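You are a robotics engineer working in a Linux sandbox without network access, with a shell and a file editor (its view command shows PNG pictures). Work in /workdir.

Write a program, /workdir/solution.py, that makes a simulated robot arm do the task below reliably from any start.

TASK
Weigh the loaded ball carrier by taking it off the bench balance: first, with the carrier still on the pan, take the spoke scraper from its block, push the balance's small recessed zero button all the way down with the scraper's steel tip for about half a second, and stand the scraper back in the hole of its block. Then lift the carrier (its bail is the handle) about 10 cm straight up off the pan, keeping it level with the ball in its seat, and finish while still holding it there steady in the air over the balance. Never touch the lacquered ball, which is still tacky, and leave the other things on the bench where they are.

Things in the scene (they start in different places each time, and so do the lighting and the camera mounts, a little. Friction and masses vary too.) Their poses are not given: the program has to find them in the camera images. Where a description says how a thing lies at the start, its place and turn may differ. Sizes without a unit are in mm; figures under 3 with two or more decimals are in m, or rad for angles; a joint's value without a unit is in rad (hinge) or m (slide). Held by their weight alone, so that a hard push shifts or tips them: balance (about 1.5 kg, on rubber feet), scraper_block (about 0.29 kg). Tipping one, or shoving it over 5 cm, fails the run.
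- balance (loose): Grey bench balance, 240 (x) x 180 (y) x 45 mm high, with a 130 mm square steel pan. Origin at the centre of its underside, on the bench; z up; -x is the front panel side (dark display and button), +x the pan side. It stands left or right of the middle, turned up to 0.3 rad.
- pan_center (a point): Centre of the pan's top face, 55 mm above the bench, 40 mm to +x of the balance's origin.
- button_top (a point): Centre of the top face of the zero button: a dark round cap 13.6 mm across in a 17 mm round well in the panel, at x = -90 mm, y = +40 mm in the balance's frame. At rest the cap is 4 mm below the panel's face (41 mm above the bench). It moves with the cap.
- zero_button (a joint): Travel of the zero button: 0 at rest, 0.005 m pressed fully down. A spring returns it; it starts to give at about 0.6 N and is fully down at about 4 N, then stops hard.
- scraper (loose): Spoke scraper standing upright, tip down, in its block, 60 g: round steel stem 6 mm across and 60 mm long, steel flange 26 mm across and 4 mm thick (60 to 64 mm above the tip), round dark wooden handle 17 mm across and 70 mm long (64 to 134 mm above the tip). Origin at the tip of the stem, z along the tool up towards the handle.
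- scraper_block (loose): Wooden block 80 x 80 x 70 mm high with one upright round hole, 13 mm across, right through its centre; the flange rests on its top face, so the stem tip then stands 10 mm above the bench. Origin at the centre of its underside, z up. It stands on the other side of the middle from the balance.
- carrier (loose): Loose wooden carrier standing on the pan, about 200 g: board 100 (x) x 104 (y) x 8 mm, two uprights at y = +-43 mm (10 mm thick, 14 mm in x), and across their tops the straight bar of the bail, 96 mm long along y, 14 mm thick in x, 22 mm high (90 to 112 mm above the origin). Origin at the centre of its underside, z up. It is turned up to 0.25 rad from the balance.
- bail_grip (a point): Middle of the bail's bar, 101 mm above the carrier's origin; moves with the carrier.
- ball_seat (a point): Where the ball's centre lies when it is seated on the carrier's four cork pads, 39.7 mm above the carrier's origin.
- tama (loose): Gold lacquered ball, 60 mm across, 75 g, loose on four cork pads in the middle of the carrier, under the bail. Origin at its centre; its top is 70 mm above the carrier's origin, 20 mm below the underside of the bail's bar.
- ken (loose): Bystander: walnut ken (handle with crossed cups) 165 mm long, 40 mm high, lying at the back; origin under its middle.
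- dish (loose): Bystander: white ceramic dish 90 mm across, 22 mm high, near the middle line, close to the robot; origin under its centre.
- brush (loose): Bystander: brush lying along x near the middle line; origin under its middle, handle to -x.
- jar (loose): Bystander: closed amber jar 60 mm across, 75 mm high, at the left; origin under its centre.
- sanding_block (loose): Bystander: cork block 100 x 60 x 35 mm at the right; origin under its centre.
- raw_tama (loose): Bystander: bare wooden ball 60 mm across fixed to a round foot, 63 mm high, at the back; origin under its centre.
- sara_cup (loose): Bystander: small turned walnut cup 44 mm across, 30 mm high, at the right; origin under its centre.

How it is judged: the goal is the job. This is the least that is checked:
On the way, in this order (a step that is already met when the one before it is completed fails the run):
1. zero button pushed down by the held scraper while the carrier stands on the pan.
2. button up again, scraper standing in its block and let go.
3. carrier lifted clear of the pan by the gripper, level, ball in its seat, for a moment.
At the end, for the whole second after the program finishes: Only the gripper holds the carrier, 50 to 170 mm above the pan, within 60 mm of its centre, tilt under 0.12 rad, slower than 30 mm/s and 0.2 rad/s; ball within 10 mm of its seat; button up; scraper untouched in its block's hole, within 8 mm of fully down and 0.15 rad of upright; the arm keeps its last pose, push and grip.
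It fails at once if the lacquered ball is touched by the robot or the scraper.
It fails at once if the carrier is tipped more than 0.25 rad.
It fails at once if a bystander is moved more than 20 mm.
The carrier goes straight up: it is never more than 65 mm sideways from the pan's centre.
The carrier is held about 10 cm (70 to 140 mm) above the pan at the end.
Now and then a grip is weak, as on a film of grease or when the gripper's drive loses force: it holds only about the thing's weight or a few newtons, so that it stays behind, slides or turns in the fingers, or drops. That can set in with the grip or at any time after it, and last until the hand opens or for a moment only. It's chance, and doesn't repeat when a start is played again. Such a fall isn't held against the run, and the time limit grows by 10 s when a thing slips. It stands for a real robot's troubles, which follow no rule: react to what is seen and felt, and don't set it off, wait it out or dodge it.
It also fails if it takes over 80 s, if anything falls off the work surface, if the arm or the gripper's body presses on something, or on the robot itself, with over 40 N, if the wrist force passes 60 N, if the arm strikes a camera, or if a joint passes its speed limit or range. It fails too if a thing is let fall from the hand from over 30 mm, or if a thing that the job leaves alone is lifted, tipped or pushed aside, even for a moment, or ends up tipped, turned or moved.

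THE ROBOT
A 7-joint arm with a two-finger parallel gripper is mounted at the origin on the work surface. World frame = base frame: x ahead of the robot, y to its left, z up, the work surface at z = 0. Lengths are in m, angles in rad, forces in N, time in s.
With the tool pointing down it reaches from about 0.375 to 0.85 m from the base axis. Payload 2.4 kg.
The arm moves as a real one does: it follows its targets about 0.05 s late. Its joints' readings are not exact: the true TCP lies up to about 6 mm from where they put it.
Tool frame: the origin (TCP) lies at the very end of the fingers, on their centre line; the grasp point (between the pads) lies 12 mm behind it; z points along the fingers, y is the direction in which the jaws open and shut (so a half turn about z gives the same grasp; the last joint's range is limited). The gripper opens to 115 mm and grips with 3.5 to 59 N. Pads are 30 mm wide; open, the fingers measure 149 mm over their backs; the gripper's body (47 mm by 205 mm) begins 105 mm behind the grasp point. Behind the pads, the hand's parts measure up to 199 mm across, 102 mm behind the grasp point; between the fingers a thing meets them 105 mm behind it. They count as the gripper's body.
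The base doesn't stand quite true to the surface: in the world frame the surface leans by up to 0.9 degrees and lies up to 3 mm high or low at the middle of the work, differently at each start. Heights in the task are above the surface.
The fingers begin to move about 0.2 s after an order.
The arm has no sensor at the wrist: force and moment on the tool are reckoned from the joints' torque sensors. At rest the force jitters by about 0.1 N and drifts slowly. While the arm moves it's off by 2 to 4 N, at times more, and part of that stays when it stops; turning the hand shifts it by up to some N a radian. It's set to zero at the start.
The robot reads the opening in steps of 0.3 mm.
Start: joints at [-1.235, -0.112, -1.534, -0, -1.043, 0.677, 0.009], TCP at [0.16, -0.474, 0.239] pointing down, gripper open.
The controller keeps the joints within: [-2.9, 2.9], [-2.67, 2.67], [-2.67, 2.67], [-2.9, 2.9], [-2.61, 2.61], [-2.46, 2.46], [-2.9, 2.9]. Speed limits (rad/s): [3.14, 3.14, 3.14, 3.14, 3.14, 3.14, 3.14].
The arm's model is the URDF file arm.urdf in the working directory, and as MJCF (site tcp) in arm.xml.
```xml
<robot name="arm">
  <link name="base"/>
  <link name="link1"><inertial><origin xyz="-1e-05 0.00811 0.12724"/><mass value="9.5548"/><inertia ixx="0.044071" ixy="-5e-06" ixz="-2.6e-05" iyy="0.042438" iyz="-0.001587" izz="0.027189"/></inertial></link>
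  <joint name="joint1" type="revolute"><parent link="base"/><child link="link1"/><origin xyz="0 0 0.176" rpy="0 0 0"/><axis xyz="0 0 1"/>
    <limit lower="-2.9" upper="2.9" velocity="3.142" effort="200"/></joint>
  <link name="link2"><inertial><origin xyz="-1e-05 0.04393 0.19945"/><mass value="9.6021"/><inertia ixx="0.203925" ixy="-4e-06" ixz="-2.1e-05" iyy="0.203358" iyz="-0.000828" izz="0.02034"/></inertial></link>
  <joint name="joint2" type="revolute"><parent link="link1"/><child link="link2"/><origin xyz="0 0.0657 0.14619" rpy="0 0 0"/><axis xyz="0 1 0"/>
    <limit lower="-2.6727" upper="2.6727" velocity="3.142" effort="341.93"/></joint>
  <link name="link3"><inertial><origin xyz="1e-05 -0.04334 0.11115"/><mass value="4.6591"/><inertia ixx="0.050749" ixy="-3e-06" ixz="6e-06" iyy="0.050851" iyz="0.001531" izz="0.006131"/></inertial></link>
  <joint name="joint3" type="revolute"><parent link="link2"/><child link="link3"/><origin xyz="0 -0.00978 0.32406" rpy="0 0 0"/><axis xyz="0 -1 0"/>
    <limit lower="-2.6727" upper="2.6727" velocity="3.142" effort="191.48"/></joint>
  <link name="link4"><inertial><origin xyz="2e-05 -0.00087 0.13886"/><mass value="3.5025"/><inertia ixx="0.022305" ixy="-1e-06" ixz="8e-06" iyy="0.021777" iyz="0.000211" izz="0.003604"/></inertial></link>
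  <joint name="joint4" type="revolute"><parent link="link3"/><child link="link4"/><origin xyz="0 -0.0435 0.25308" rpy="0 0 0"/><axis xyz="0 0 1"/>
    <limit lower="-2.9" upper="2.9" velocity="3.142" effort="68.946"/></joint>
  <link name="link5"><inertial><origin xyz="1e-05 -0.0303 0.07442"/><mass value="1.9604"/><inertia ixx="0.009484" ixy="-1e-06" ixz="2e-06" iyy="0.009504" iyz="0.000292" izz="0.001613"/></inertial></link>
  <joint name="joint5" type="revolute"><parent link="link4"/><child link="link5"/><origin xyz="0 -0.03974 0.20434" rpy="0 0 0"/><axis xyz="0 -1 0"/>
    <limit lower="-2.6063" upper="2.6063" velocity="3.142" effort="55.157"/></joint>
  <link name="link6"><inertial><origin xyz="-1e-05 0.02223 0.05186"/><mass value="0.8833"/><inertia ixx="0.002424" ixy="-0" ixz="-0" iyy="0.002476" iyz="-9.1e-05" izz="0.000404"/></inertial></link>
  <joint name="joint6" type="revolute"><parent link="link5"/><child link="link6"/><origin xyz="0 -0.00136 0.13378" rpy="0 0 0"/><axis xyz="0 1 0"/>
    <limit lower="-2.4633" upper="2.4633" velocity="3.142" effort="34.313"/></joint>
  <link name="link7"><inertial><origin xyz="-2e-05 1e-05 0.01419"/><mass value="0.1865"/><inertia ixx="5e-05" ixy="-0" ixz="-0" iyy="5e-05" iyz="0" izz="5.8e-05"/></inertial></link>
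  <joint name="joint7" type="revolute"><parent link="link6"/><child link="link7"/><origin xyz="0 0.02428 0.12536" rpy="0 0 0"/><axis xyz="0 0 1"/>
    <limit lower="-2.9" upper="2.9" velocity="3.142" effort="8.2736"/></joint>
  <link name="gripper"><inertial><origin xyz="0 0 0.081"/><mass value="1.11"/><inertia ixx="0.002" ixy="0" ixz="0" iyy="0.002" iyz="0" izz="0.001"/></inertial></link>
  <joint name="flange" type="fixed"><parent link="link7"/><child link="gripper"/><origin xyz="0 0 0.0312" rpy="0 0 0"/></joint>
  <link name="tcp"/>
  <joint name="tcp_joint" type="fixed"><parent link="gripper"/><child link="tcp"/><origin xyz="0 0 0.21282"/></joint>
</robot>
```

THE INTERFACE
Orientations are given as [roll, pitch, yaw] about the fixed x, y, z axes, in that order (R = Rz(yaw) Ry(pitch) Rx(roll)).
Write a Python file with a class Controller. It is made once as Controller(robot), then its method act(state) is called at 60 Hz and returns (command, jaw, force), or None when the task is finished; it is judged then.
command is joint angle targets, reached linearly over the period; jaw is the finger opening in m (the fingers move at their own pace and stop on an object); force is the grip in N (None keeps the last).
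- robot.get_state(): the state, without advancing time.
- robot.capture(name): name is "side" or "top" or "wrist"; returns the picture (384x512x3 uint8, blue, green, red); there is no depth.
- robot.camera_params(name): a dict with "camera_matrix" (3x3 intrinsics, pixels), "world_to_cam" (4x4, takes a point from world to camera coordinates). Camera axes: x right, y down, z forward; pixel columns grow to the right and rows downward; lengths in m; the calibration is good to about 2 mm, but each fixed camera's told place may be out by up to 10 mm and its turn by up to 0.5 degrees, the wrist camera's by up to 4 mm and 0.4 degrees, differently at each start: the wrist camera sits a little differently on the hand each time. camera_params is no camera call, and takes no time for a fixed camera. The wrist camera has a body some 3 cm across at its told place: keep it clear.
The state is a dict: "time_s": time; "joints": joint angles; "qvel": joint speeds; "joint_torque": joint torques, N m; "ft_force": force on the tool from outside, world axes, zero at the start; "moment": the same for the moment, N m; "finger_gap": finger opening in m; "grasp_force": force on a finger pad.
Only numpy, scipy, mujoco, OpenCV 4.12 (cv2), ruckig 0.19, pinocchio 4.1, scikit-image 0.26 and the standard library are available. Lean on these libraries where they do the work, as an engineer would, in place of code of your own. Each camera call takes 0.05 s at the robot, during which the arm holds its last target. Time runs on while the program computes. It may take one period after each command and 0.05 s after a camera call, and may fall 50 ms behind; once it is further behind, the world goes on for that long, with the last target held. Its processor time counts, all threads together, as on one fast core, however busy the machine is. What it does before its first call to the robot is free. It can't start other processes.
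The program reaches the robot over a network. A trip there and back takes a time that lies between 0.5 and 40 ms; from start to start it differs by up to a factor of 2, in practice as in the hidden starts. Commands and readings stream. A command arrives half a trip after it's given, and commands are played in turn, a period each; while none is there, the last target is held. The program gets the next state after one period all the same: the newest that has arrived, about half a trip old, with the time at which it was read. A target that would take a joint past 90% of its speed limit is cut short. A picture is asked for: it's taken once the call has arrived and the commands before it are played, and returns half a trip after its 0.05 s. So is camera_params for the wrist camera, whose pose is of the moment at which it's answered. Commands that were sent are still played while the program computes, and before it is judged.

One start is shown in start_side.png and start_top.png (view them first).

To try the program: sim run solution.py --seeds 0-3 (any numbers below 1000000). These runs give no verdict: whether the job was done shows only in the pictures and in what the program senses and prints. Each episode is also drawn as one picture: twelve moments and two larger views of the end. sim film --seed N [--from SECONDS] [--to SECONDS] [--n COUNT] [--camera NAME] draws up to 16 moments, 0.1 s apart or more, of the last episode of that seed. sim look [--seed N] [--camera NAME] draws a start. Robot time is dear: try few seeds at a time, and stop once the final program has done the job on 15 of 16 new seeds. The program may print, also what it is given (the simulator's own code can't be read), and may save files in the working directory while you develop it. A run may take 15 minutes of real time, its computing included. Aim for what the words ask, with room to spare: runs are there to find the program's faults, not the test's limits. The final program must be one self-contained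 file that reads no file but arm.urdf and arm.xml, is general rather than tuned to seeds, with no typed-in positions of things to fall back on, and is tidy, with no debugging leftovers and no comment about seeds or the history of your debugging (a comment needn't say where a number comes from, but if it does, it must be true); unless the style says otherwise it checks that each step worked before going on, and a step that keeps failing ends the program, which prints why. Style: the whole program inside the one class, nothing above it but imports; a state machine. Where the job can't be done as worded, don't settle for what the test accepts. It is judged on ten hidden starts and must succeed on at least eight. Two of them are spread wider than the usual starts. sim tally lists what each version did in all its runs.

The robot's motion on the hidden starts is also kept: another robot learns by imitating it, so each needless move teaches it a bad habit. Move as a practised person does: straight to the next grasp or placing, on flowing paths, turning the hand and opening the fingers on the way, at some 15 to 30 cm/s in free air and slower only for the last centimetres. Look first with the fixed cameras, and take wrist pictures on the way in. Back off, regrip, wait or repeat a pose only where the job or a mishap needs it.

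View /workdir/start_side.png

View /workdir/start_top.png

```bash
cd /workdir; ls -la; cat arm.xml; sim --help; nproc; python -V
```

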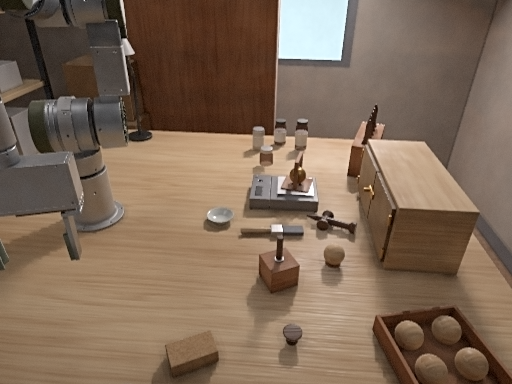

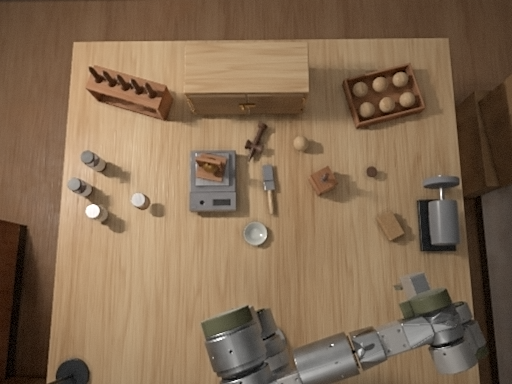

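```text
total 532
drwxr-xr-x  3 agent agent   4096 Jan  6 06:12 .
drwxr-xr-x 23 root  root    4096 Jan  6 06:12 ..
-rw-r--r--  1 agent agent   3492 Jan  1  1970 arm.urdf
-rw-r--r--  1 agent agent   2429 Jan  1  1970 arm.xml
drwxr-xr-x  2 agent agent   4096 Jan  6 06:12 pics
-rw-r--r--  1 agent agent 263953 Jan  1  1970 start_side.png
-rw-r--r--  1 agent agent 257211 Jan  1  1970 start_top.png
<mujoco model="arm">
  <compiler angle="radian" eulerseq="XYZ"/>
  <worldbody>
    <body name="link1" pos="0 0 0.176" euler="0 0 0">
      <joint name="joint1" axis="0 0 1" range="-2.9 2.9" armature="3.41"/>
      <inertial pos="-1e-05 0.00811 0.12724" mass="9.5548" fullinertia="0.044071 0.042438 0.027189 -5e-06 -2.6e-05 -0.001587"/>
      <body name="link2" pos="0 0.0657 0.14619" euler="0 0 0">
        <joint name="joint2" axis="0 1 0" range="-2.6727 2.6727" armature="8.64"/>
        <inertial pos="-1e-05 0.04393 0.19945" mass="9.6021" fullinertia="0.203925 0.203358 0.02034 -4e-06 -2.1e-05 -0.000828"/>
        <body name="link3" pos="0 -0.00978 0.32406" euler="0 0 0">
          <joint name="joint3" axis="0 -1 0" range="-2.6727 2.6727" armature="3.05"/>
          <inertial pos="1e-05 -0.04334 0.11115" mass="4.6591" fullinertia="0.050749 0.050851 0.006131 -3e-06 6e-06 0.001531"/>
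          <body name="link4" pos="0 -0.0435 0.25308" euler="0 0 0">
            <joint name="joint4" axis="0 0 1" range="-2.9 2.9" armature="0.569"/>
            <inertial pos="2e-05 -0.00087 0.13886" mass="3.5025" fullinertia="0.022305 0.021777 0.003604 -1e-06 8e-06 0.000211"/>
            <body name="link5" pos="0 -0.03974 0.20434" euler="0 0 0">
              <joint name="joint5" axis="0 -1 0" range="-2.6063 2.6063" armature="0.381"/>
              <inertial pos="1e-05 -0.0303 0.07442" mass="1.9604" fullinertia="0.009484 0.009504 0.001613 -1e-06 2e-06 0.000292"/>
              <body name="link6" pos="0 -0.00136 0.13378" euler="0 0 0">
                <joint name="joint6" axis="0 1 0" range="-2.4633 2.4633" armature="0.202"/>
                <inertial pos="-1e-05 0.02223 0.05186" mass="0.8833" fullinertia="0.002424 0.002476 0.000404 -0 -0 -9.1e-05"/>
                <body name="link7" pos="0 0.02428 0.12536" euler="0 0 0">
                  <joint name="joint7" axis="0 0 1" range="-2.9 2.9" armature="0.0206"/>
                  <inertial pos="-2e-05 1e-05 0.01419" mass="0.1865" fullinertia="5e-05 5e-05 5.8e-05 -0 -0 0"/>
                  <body name="gripper" pos="0 0 0.0312" euler="0 0 0">
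                    <inertial pos="0 0 0.081" mass="1.11" diaginertia="0.002 0.002 0.001"/>
                    <site name="tcp" pos="0 0 0.21282"/>
                  </body>
                </body>
              </body>
            </body>
          </body>
        </body>
      </body>
    </body>
  </worldbody>
</mujoco>usage: sim [-h] {run,look,film,tally} ...

positional arguments:
  {run,look,film,tally}

options:
  -h, --help            show this help message and exit
4
Python 3.13.15
```

```bash
cd /workdir; for c in run look film tally; do sim $c --help; done; ls pics; sim tally; for c in side top wrist; do sim look --seed 1 --camera $c; done
```

```text
usage: sim run [-h] [--seeds SEEDS] [--film] program

positional arguments:
  program

options:
  -h, --help     show this help message and exit
  --seeds SEEDS
  --film
usage: sim look [-h] [--seed SEED] [--camera CAMERA]

options:
  -h, --help       show this help message and exit
  --seed SEED
  --camera CAMERA
usage: sim film [-h] [--seed SEED] [--from START] [--to STOP] [--n N]
                [--camera CAMERA]

options:
  -h, --help       show this help message and exit
  --seed SEED
  --from START
  --to STOP
  --n N
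  --camera CAMERA
usage: sim tally [-h] [program]

positional arguments:
  program

options:
  -h, --help  show this help message and exit
no runs yet
picture: /workdir/pics/look_1.png
picture: /workdir/pics/look_2.png
picture: /workdir/pics/look_3.png
```

View /workdir/pics/look_1.png

View /workdir/pics/look_2.png

View /workdir/pics/look_3.png

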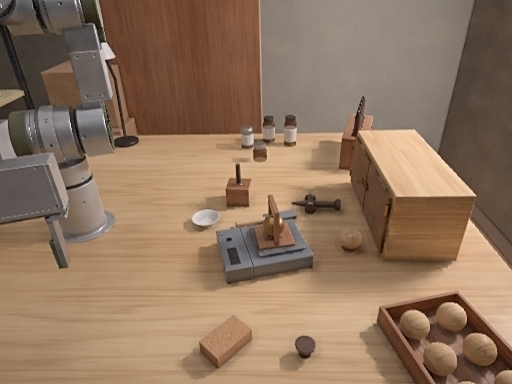

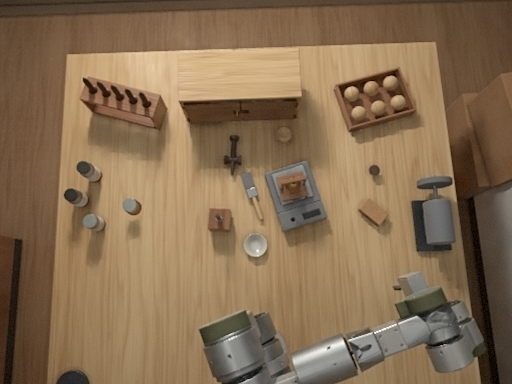

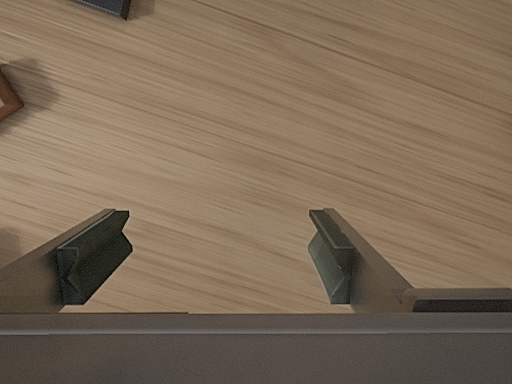

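```bash
cd /workdir; mkdir -p dev data; cat > dev/probe0.py <<'E'
import numpy as np, cv2, pickle, time, os
class Controller:
    def __init__(s, robot):
        s.r=robot
    def act(s, st):
        np.set_printoptions(precision=4,suppress=True)
        print(st)
        d={'state':st}
        for c in ('top','side','wrist'):
            d[c]=s.r.capture(c); d[c+'_p']=s.r.camera_params(c); print(c,d[c+'_p'], s.r.get_state()['time_s'])
        n=len(os.listdir('/workdir/data'))
        pickle.dump(d,open('/workdir/data/p0_%d.pkl'%n,'wb'))
        return None
E
sim run dev/probe0.py --seeds 0-1; ls data pics
```

```text
seed 0: ran (1.61 s)
  peaks (forces smoothed over 0.04 s; joint_speed as a share of its limit): {'wrist_N': 1.27, 'joint_speed': 0.01}
  printed:
    {'time_s': 0.0, 'joints': array([-1.2352, -0.1068, -1.5442,  0.0014, -1.0454,  0.6768,  0.0088]), 'qvel': array([-0.0058,  0.0185, -0.0284,  0.0029, -0.0079,  0.0099,  0.0004]), 'joint_torque': array([ -0.1818, -33.3817,  39.1053,  -1.7566,   2.8371,   0.0291,
             0.0207]), 'ft_force': array([0., 0., 0.]), 'moment': array([-0.0018, -0.0012, -0.0027]), 'grasp_force': 0.0, 'finger_gap': 0.115354}
    top {'camera_matrix': array([[446.9729,   0.    , 257.1157],
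           [  0.    , 446.9729, 193.8529],
           [  0.    ,   0.    ,   1.    ]]), 'world_to_cam': array([[-0.0229, -0.9997, -0.0108,  0.0047],
           [-0.9788,  0.0247, -0.2032,  0.589 ],
           [ 0.2034,  0.0059, -0.9791,  1.6506],
           [ 0.    ,  0.    ,  0.    ,  1.    ]])} 0.075
    side {'camera_matrix': array([[370.8112,   0.    , 259.3765],
           [  0.    , 370.8112, 192.1636],
           [  0.    ,   0.    ,   1.    ]]), 'world_to_cam': array([[ 0.9992,  0.0383,  0.0056, -0.5767],
           [ 0.0234, -0.4838, -0.8749,  0.0847],
           [-0.0309,  0.8744, -0.4843,  1.2194],
           [ 0.    ,  0.    ,  0.    ,  1.    ]])} 0.1667
    wrist {'camera_matrix': array([[311.488 ,   0.    , 251.7227],
           [  0.    , 311.488 , 190.0241],
           [  0.    ,   0.    ,   1.    ]]), 'world_to_cam': array([[-0.9468, -0.3219, -0.0017, -0.0178],
           [-0.3129,  0.9192,  0.2389,  0.4485],
           [-0.0753,  0.2268, -0.971 ,  0.5428],
           [ 0.    ,  0.    ,  0.    ,  1.    ]])} 0.2917
seed 1: ran (1.59 s)
  peaks (forces smoothed over 0.04 s; joint_speed as a share of its limit): {'wrist_N': 0.08, 'joint_speed': 0.0}
  printed:
    {'time_s': 0.0, 'joints': array([-1.2353, -0.1064, -1.5337, -0.    , -1.0457,  0.6769,  0.0088]), 'qvel': array([-0.0015,  0.0004,  0.0046,  0.0027,  0.0032,  0.0017,  0.0014]), 'joint_torque': array([  0.3537, -33.9863,  48.4857,  -3.9877,   2.9272,   0.0424,
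             0.0203]), 'ft_force': array([0., 0., 0.]), 'moment': array([ 0.0027, -0.0061,  0.0018]), 'grasp_force': 0.0, 'finger_gap': 0.115354}
    top {'camera_matrix': array([[446.9729,   0.    , 257.1157],
           [  0.    , 446.9729, 193.8529],
           [  0.    ,   0.    ,   1.    ]]), 'world_to_cam': array([[-0.0343, -0.9994, -0.0108,  0.0356],
           [-0.9798,  0.0357, -0.1968,  0.58  ],
           [ 0.197 ,  0.0038, -0.9804,  1.6735],
           [ 0.    ,  0.    ,  0.    ,  1.    ]])} 0.0667
    side {'camera_matrix': array([[370.8112,   0.    , 259.3765],
           [  0.    , 370.8112, 192.1636],
           [  0.    ,   0.    ,   1.    ]]), 'world_to_cam': array([[ 0.9991,  0.0193, -0.0384, -0.574 ],
           [-0.0234, -0.5069, -0.8617,  0.1095],
           [-0.0361,  0.8618, -0.506 ,  1.2179],
           [ 0.    ,  0.    ,  0.    ,  1.    ]])} 0.15
    wrist {'camera_matrix': array([[311.488 ,   0.    , 251.7227],
           [  0.    , 311.488 , 190.0241],
           [  0.    ,   0.    ,   1.    ]]), 'world_to_cam': array([[-0.9469, -0.3216, -0.0003, -0.0187],
           [-0.3132,  0.9219,  0.2281,  0.4554],
           [-0.073 ,  0.2161, -0.9736,  0.5449],
           [ 0.    ,  0.    ,  0.    ,  1.    ]])} 0.275
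2 run
data:
p0_0.pkl
p0_1.pkl

pics:
look_1.png
look_2.png
look_3.png
```

```bash
cd /workdir; cat > dev/kin.py <<'E'
import numpy as np, mujoco
np.set_printoptions(precision=4,suppress=True,linewidth=150)
m=mujoco.MjModel.from_xml_path('/workdir/arm.xml'); d=mujoco.MjData(m)
def fk(q):
    d.qpos[:]=q; mujoco.mj_kinematics(m,d); T=np.eye(4); T[:3,:3]=d.site_xmat[0].reshape(3,3); T[:3,3]=d.site_xpos[0]; return T
E
cat > /tmp/a.py <<'E'
import sys; sys.path.insert(0,'/workdir/dev')
from kin import *; import pickle
for i in (0,1):
    D=pickle.load(open(f'/workdir/data/p0_{i}.pkl','rb'))
    T=fk(D['state']['joints']); print(T)
    print(np.linalg.inv(T)@np.linalg.inv(D['wrist_p']['world_to_cam']))
    for c in('top','side'): print(np.linalg.inv(D[c+'_p']['world_to_cam'])[:3,3])
E
python /tmp/a.py; for s in 2 3 4 5 6 7 8 9; do sim look --seed $s --camera top;  done; python -c "
import cv2,numpy as np
ims=[cv2.imread(f'/workdir/pics/look_{i}.png') for i in range(4,12)]
ims=[cv2.resize(i[90:290,130:390],None,fx=2,fy=2,interpolation=cv2.INTER_CUBIC) for i in ims]
cv2.imwrite('/tmp/m.png',np.vstack([np.hstack(ims[:4]),np.hstack(ims[4:])]))"
```

View /tmp/m.png

```text
[[-0.3209  0.9471 -0.0028  0.1598]
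 [ 0.9471  0.3209  0.008  -0.4718]
 [ 0.0084 -0.0001 -1.      0.2354]
 [ 0.      0.      0.      1.    ]]
[[-0.0007  0.9755  0.2198 -0.0679]
 [-1.     -0.0008  0.0003 -0.0184]
 [ 0.0004 -0.2198  0.9755 -0.1918]
 [ 0.      0.      0.      1.    ]]
[0.2397 0.0084 1.7552]
[ 0.62   -0.983   0.6885]
[[-0.3211  0.947  -0.0047  0.1592]
 [ 0.9469  0.3212  0.0175 -0.4677]
 [ 0.0181  0.0012 -0.9998  0.2301]
 [ 0.      0.      0.      1.    ]]
[[-0.0007  0.9752  0.2213 -0.0677]
 [-1.     -0.0008  0.0003 -0.0184]
 [ 0.0005 -0.2213  0.9752 -0.191 ]
 [ 0.      0.      0.      1.    ]]
[ 0.2409 -0.0196  1.7359]
[ 0.6119 -1.0031  0.6678]
picture: /workdir/pics/look_4.png
picture: /workdir/pics/look_5.png
picture: /workdir/pics/look_6.png
picture: /workdir/pics/look_7.png
picture: /workdir/pics/look_8.png
picture: /workdir/pics/look_9.png
picture: /workdir/pics/look_10.png
picture: /workdir/pics/look_11.png
```

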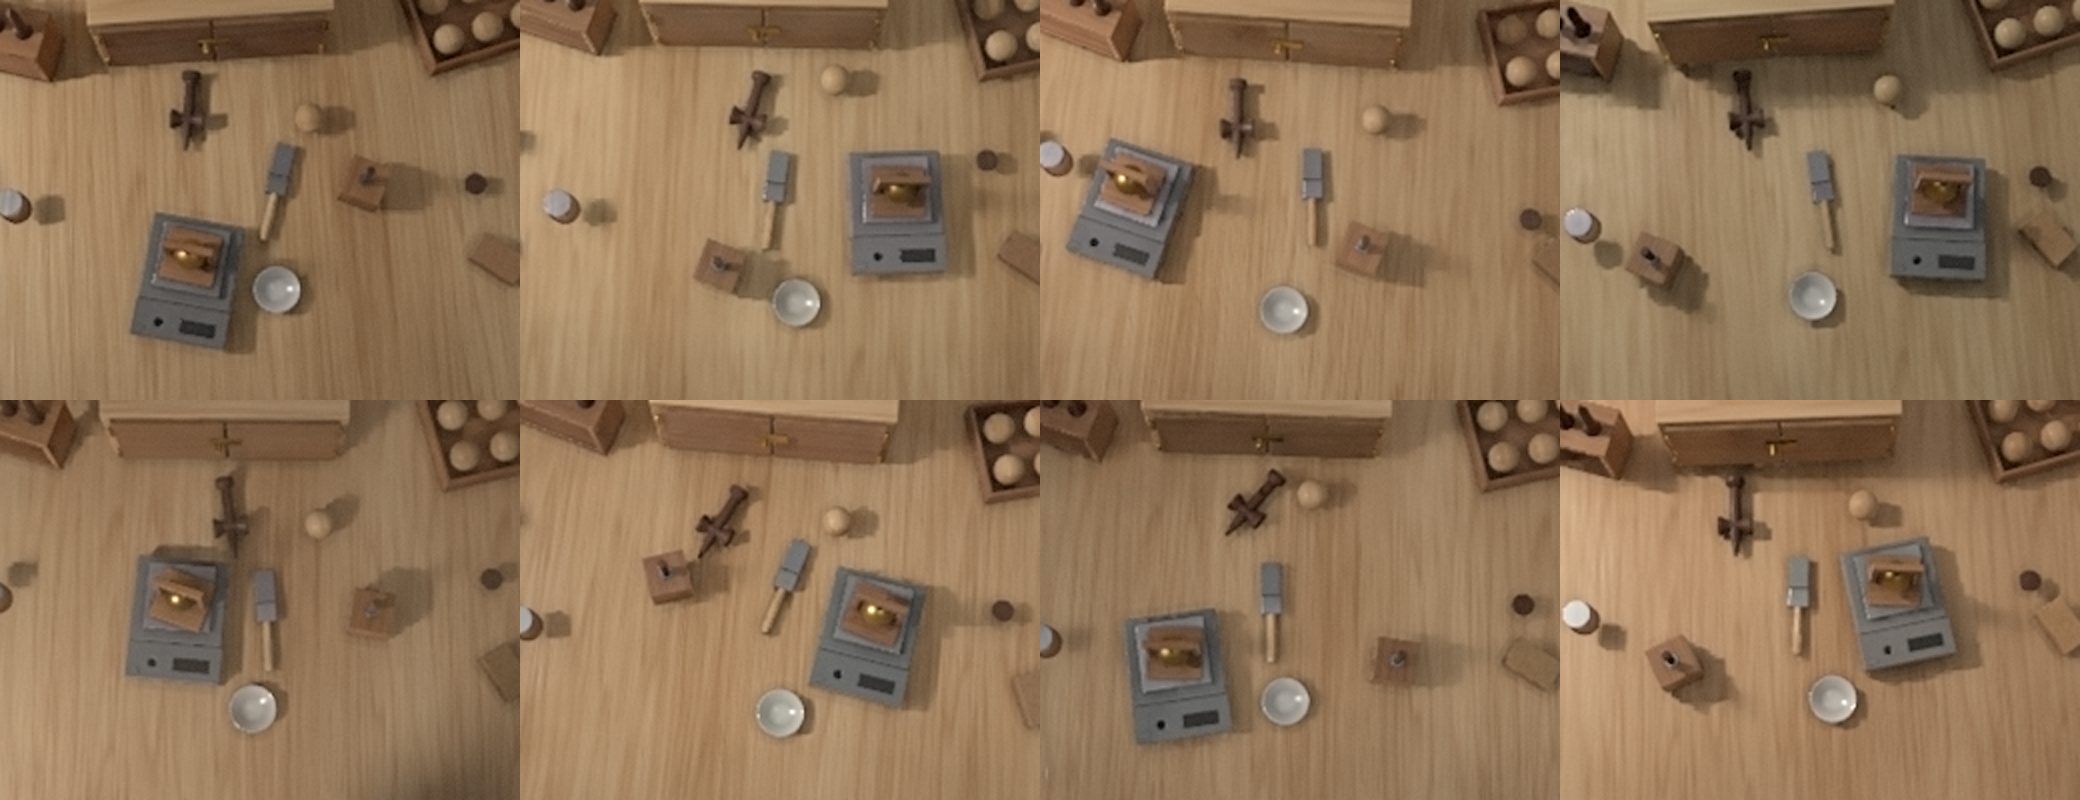

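```bash
cd /workdir; python -c "
import cv2,numpy as np,pickle
o=[]
for i in (0,1):
    D=pickle.load(open(f'data/p0_{i}.pkl','rb')); w=D['wrist']
    w=(255*(w/255.)**0.6).astype('uint8')
    o.append(cv2.resize(np.hstack([w[195:325,30:150],w[195:325,290:410]]),None,fx=6,fy=6,interpolation=cv2.INTER_CUBIC))
cv2.imwrite('/tmp/m.png',np.vstack(o))"
```

View /tmp/m.png

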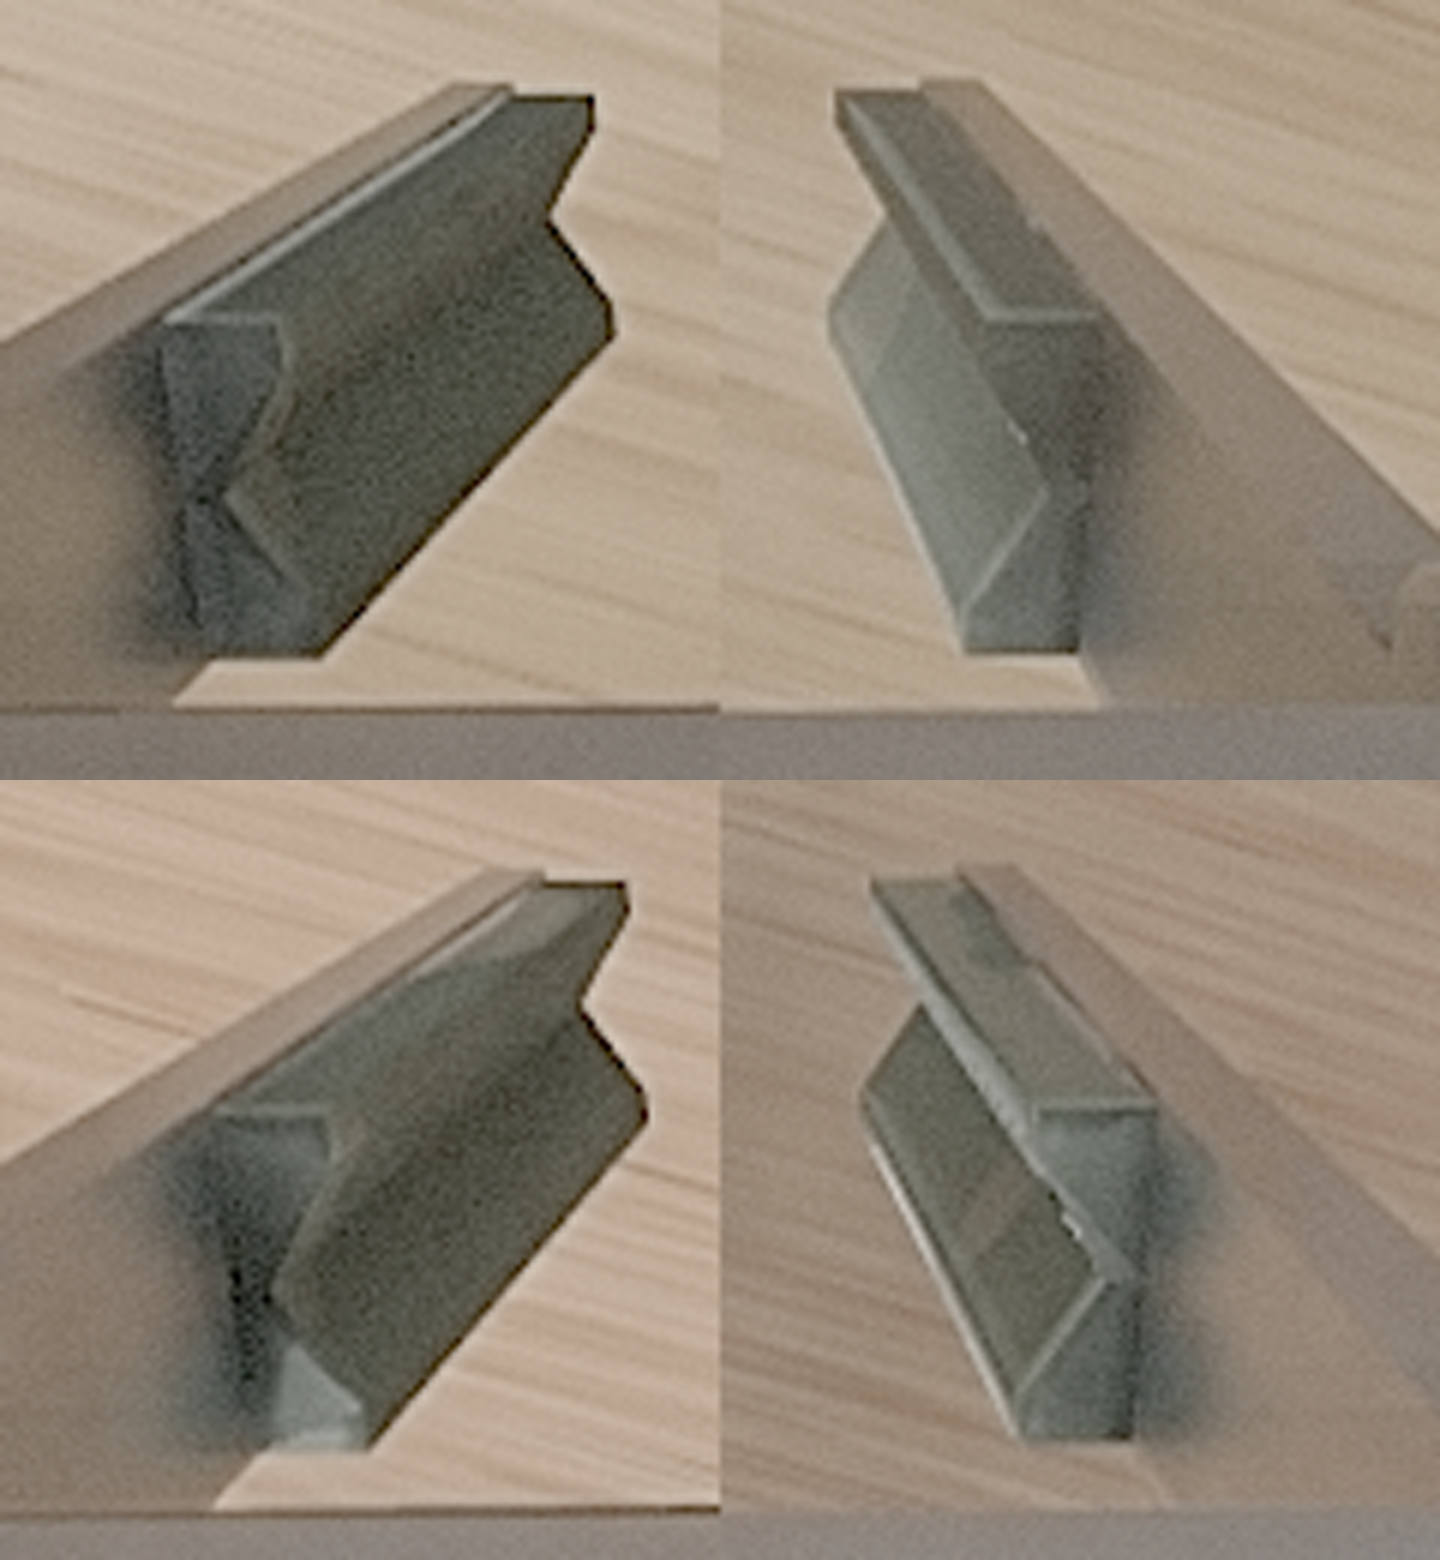

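```bash
cd /workdir; cat > /tmp/a.py <<'E'
import sys; sys.path.insert(0,'/workdir/dev')
from kin import *; import pickle
D=pickle.load(open(f'/workdir/data/p0_0.pkl','rb'))
T=fk(D['state']['joints']); X=np.linalg.inv(T)@np.linalg.inv(D['wrist_p']['world_to_cam']);K=D['wrist_p']['camera_matrix']
def px(x,y):
    y=y%780
    return ((x+.5)/6-.5+(30 if x<720 else 290-120),(y+.5)/6-.5+195)
def ray(p): return X[:3,:3]@np.linalg.solve(K,[*p,1])
for name,pts in dict(s0=[(512,96),(594,96),(594,126),(548,218),(610,305),(614,337),(835,90),(835,118),(886,215),(828,303),(828,330),(922,90)],s1=[(545,883),(627,883),(630,912),(581,1005),(645,1095),(648,1122),(870,878),(870,905),(921,1003),(861,1090),(861,1115),(958,878)]).items():
  print(name)
  for p in pts:
    r=ray(px(*p)); print(p,(X[:3,3]+r*(-X[2,3]/r[2]))*1000)
for p in [(165,318),(280,318),(228,497),(322,657),(985,318),(1045,492),(965,652),(1080,652)]:
    r=ray(px(*p)); print(p,[(X[:3,3]+r*((z-X[2,3])/r[2]))*1000 for z in(-.05,-.06)])
E
python /tmp/a.py
for s in $(seq 10 41); do sim look --seed $s --camera top >/dev/null; done; ls pics | wc -l
```

```text
s0
(512, 96) [-11.1296  69.2854   0.    ]
(594, 96) [-11.1368  60.5261   0.    ]
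(594, 126) [-7.7904 60.8147  0.    ]
(548, 218) [ 2.6319 66.7011  0.    ]
(610, 305) [12.6995 60.8274  0.    ]
(614, 337) [16.4599 60.7043  0.    ]
(835, 90) [-11.8982 -54.8873   0.    ]
(835, 118) [ -8.7814 -55.015    0.    ]
(886, 215) [  2.1792 -60.9893   0.    ]
(828, 303) [ 12.3637 -55.1139   0.    ]
(828, 330) [ 15.532  -55.2411   0.    ]
(922, 90) [-11.9059 -64.1687   0.    ]
s1
(545, 883) [-10.3538  65.8319   0.    ]
(627, 883) [-10.3611  57.0653   0.    ]
(630, 912) [-7.1213 57.0102  0.    ]
(581, 1005) [ 3.4313 63.193   0.    ]
(645, 1095) [13.8681 57.0847  0.    ]
(648, 1122) [17.0469 57.0093  0.    ]
(870, 878) [-11.0129 -58.6613   0.    ]
(870, 905) [ -8.0019 -58.797    0.    ]
(921, 1003) [  3.0921 -64.8278   0.    ]
(861, 1090) [ 13.1798 -58.7647   0.    ]
(861, 1115) [ 16.1179 -58.894    0.    ]
(958, 878) [-11.0207 -68.0584   0.    ]
(165, 318) [array([ -7.1608,  76.3885, -50.    ]), array([-11.4463,  69.7016, -60.    ])]
(280, 318) [array([ -7.169 ,  67.0515, -50.    ]), array([-11.454 ,  61.0231, -60.    ])]
(228, 497) [array([  8.7355,  73.3291, -50.    ]), array([  3.3289,  66.8579, -60.    ])]
(322, 657) [array([ 23.5742,  67.2765, -50.    ]), array([ 17.121 ,  61.2322, -60.    ])]
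(985, 318) [array([ -7.2796, -58.3383, -50.    ]), array([-11.5568, -55.5232, -60.    ])]
(1045, 492) [array([  8.1537, -64.2193, -50.    ]), array([  2.7881, -60.9894, -60.    ])]
(965, 652) [array([ 22.9784, -58.4172, -50.    ]), array([ 16.5672, -55.5966, -60.    ])]
(1080, 652) [array([ 22.9689, -68.1559, -50.    ]), array([ 16.5584, -64.6484, -60.    ])]
43
```

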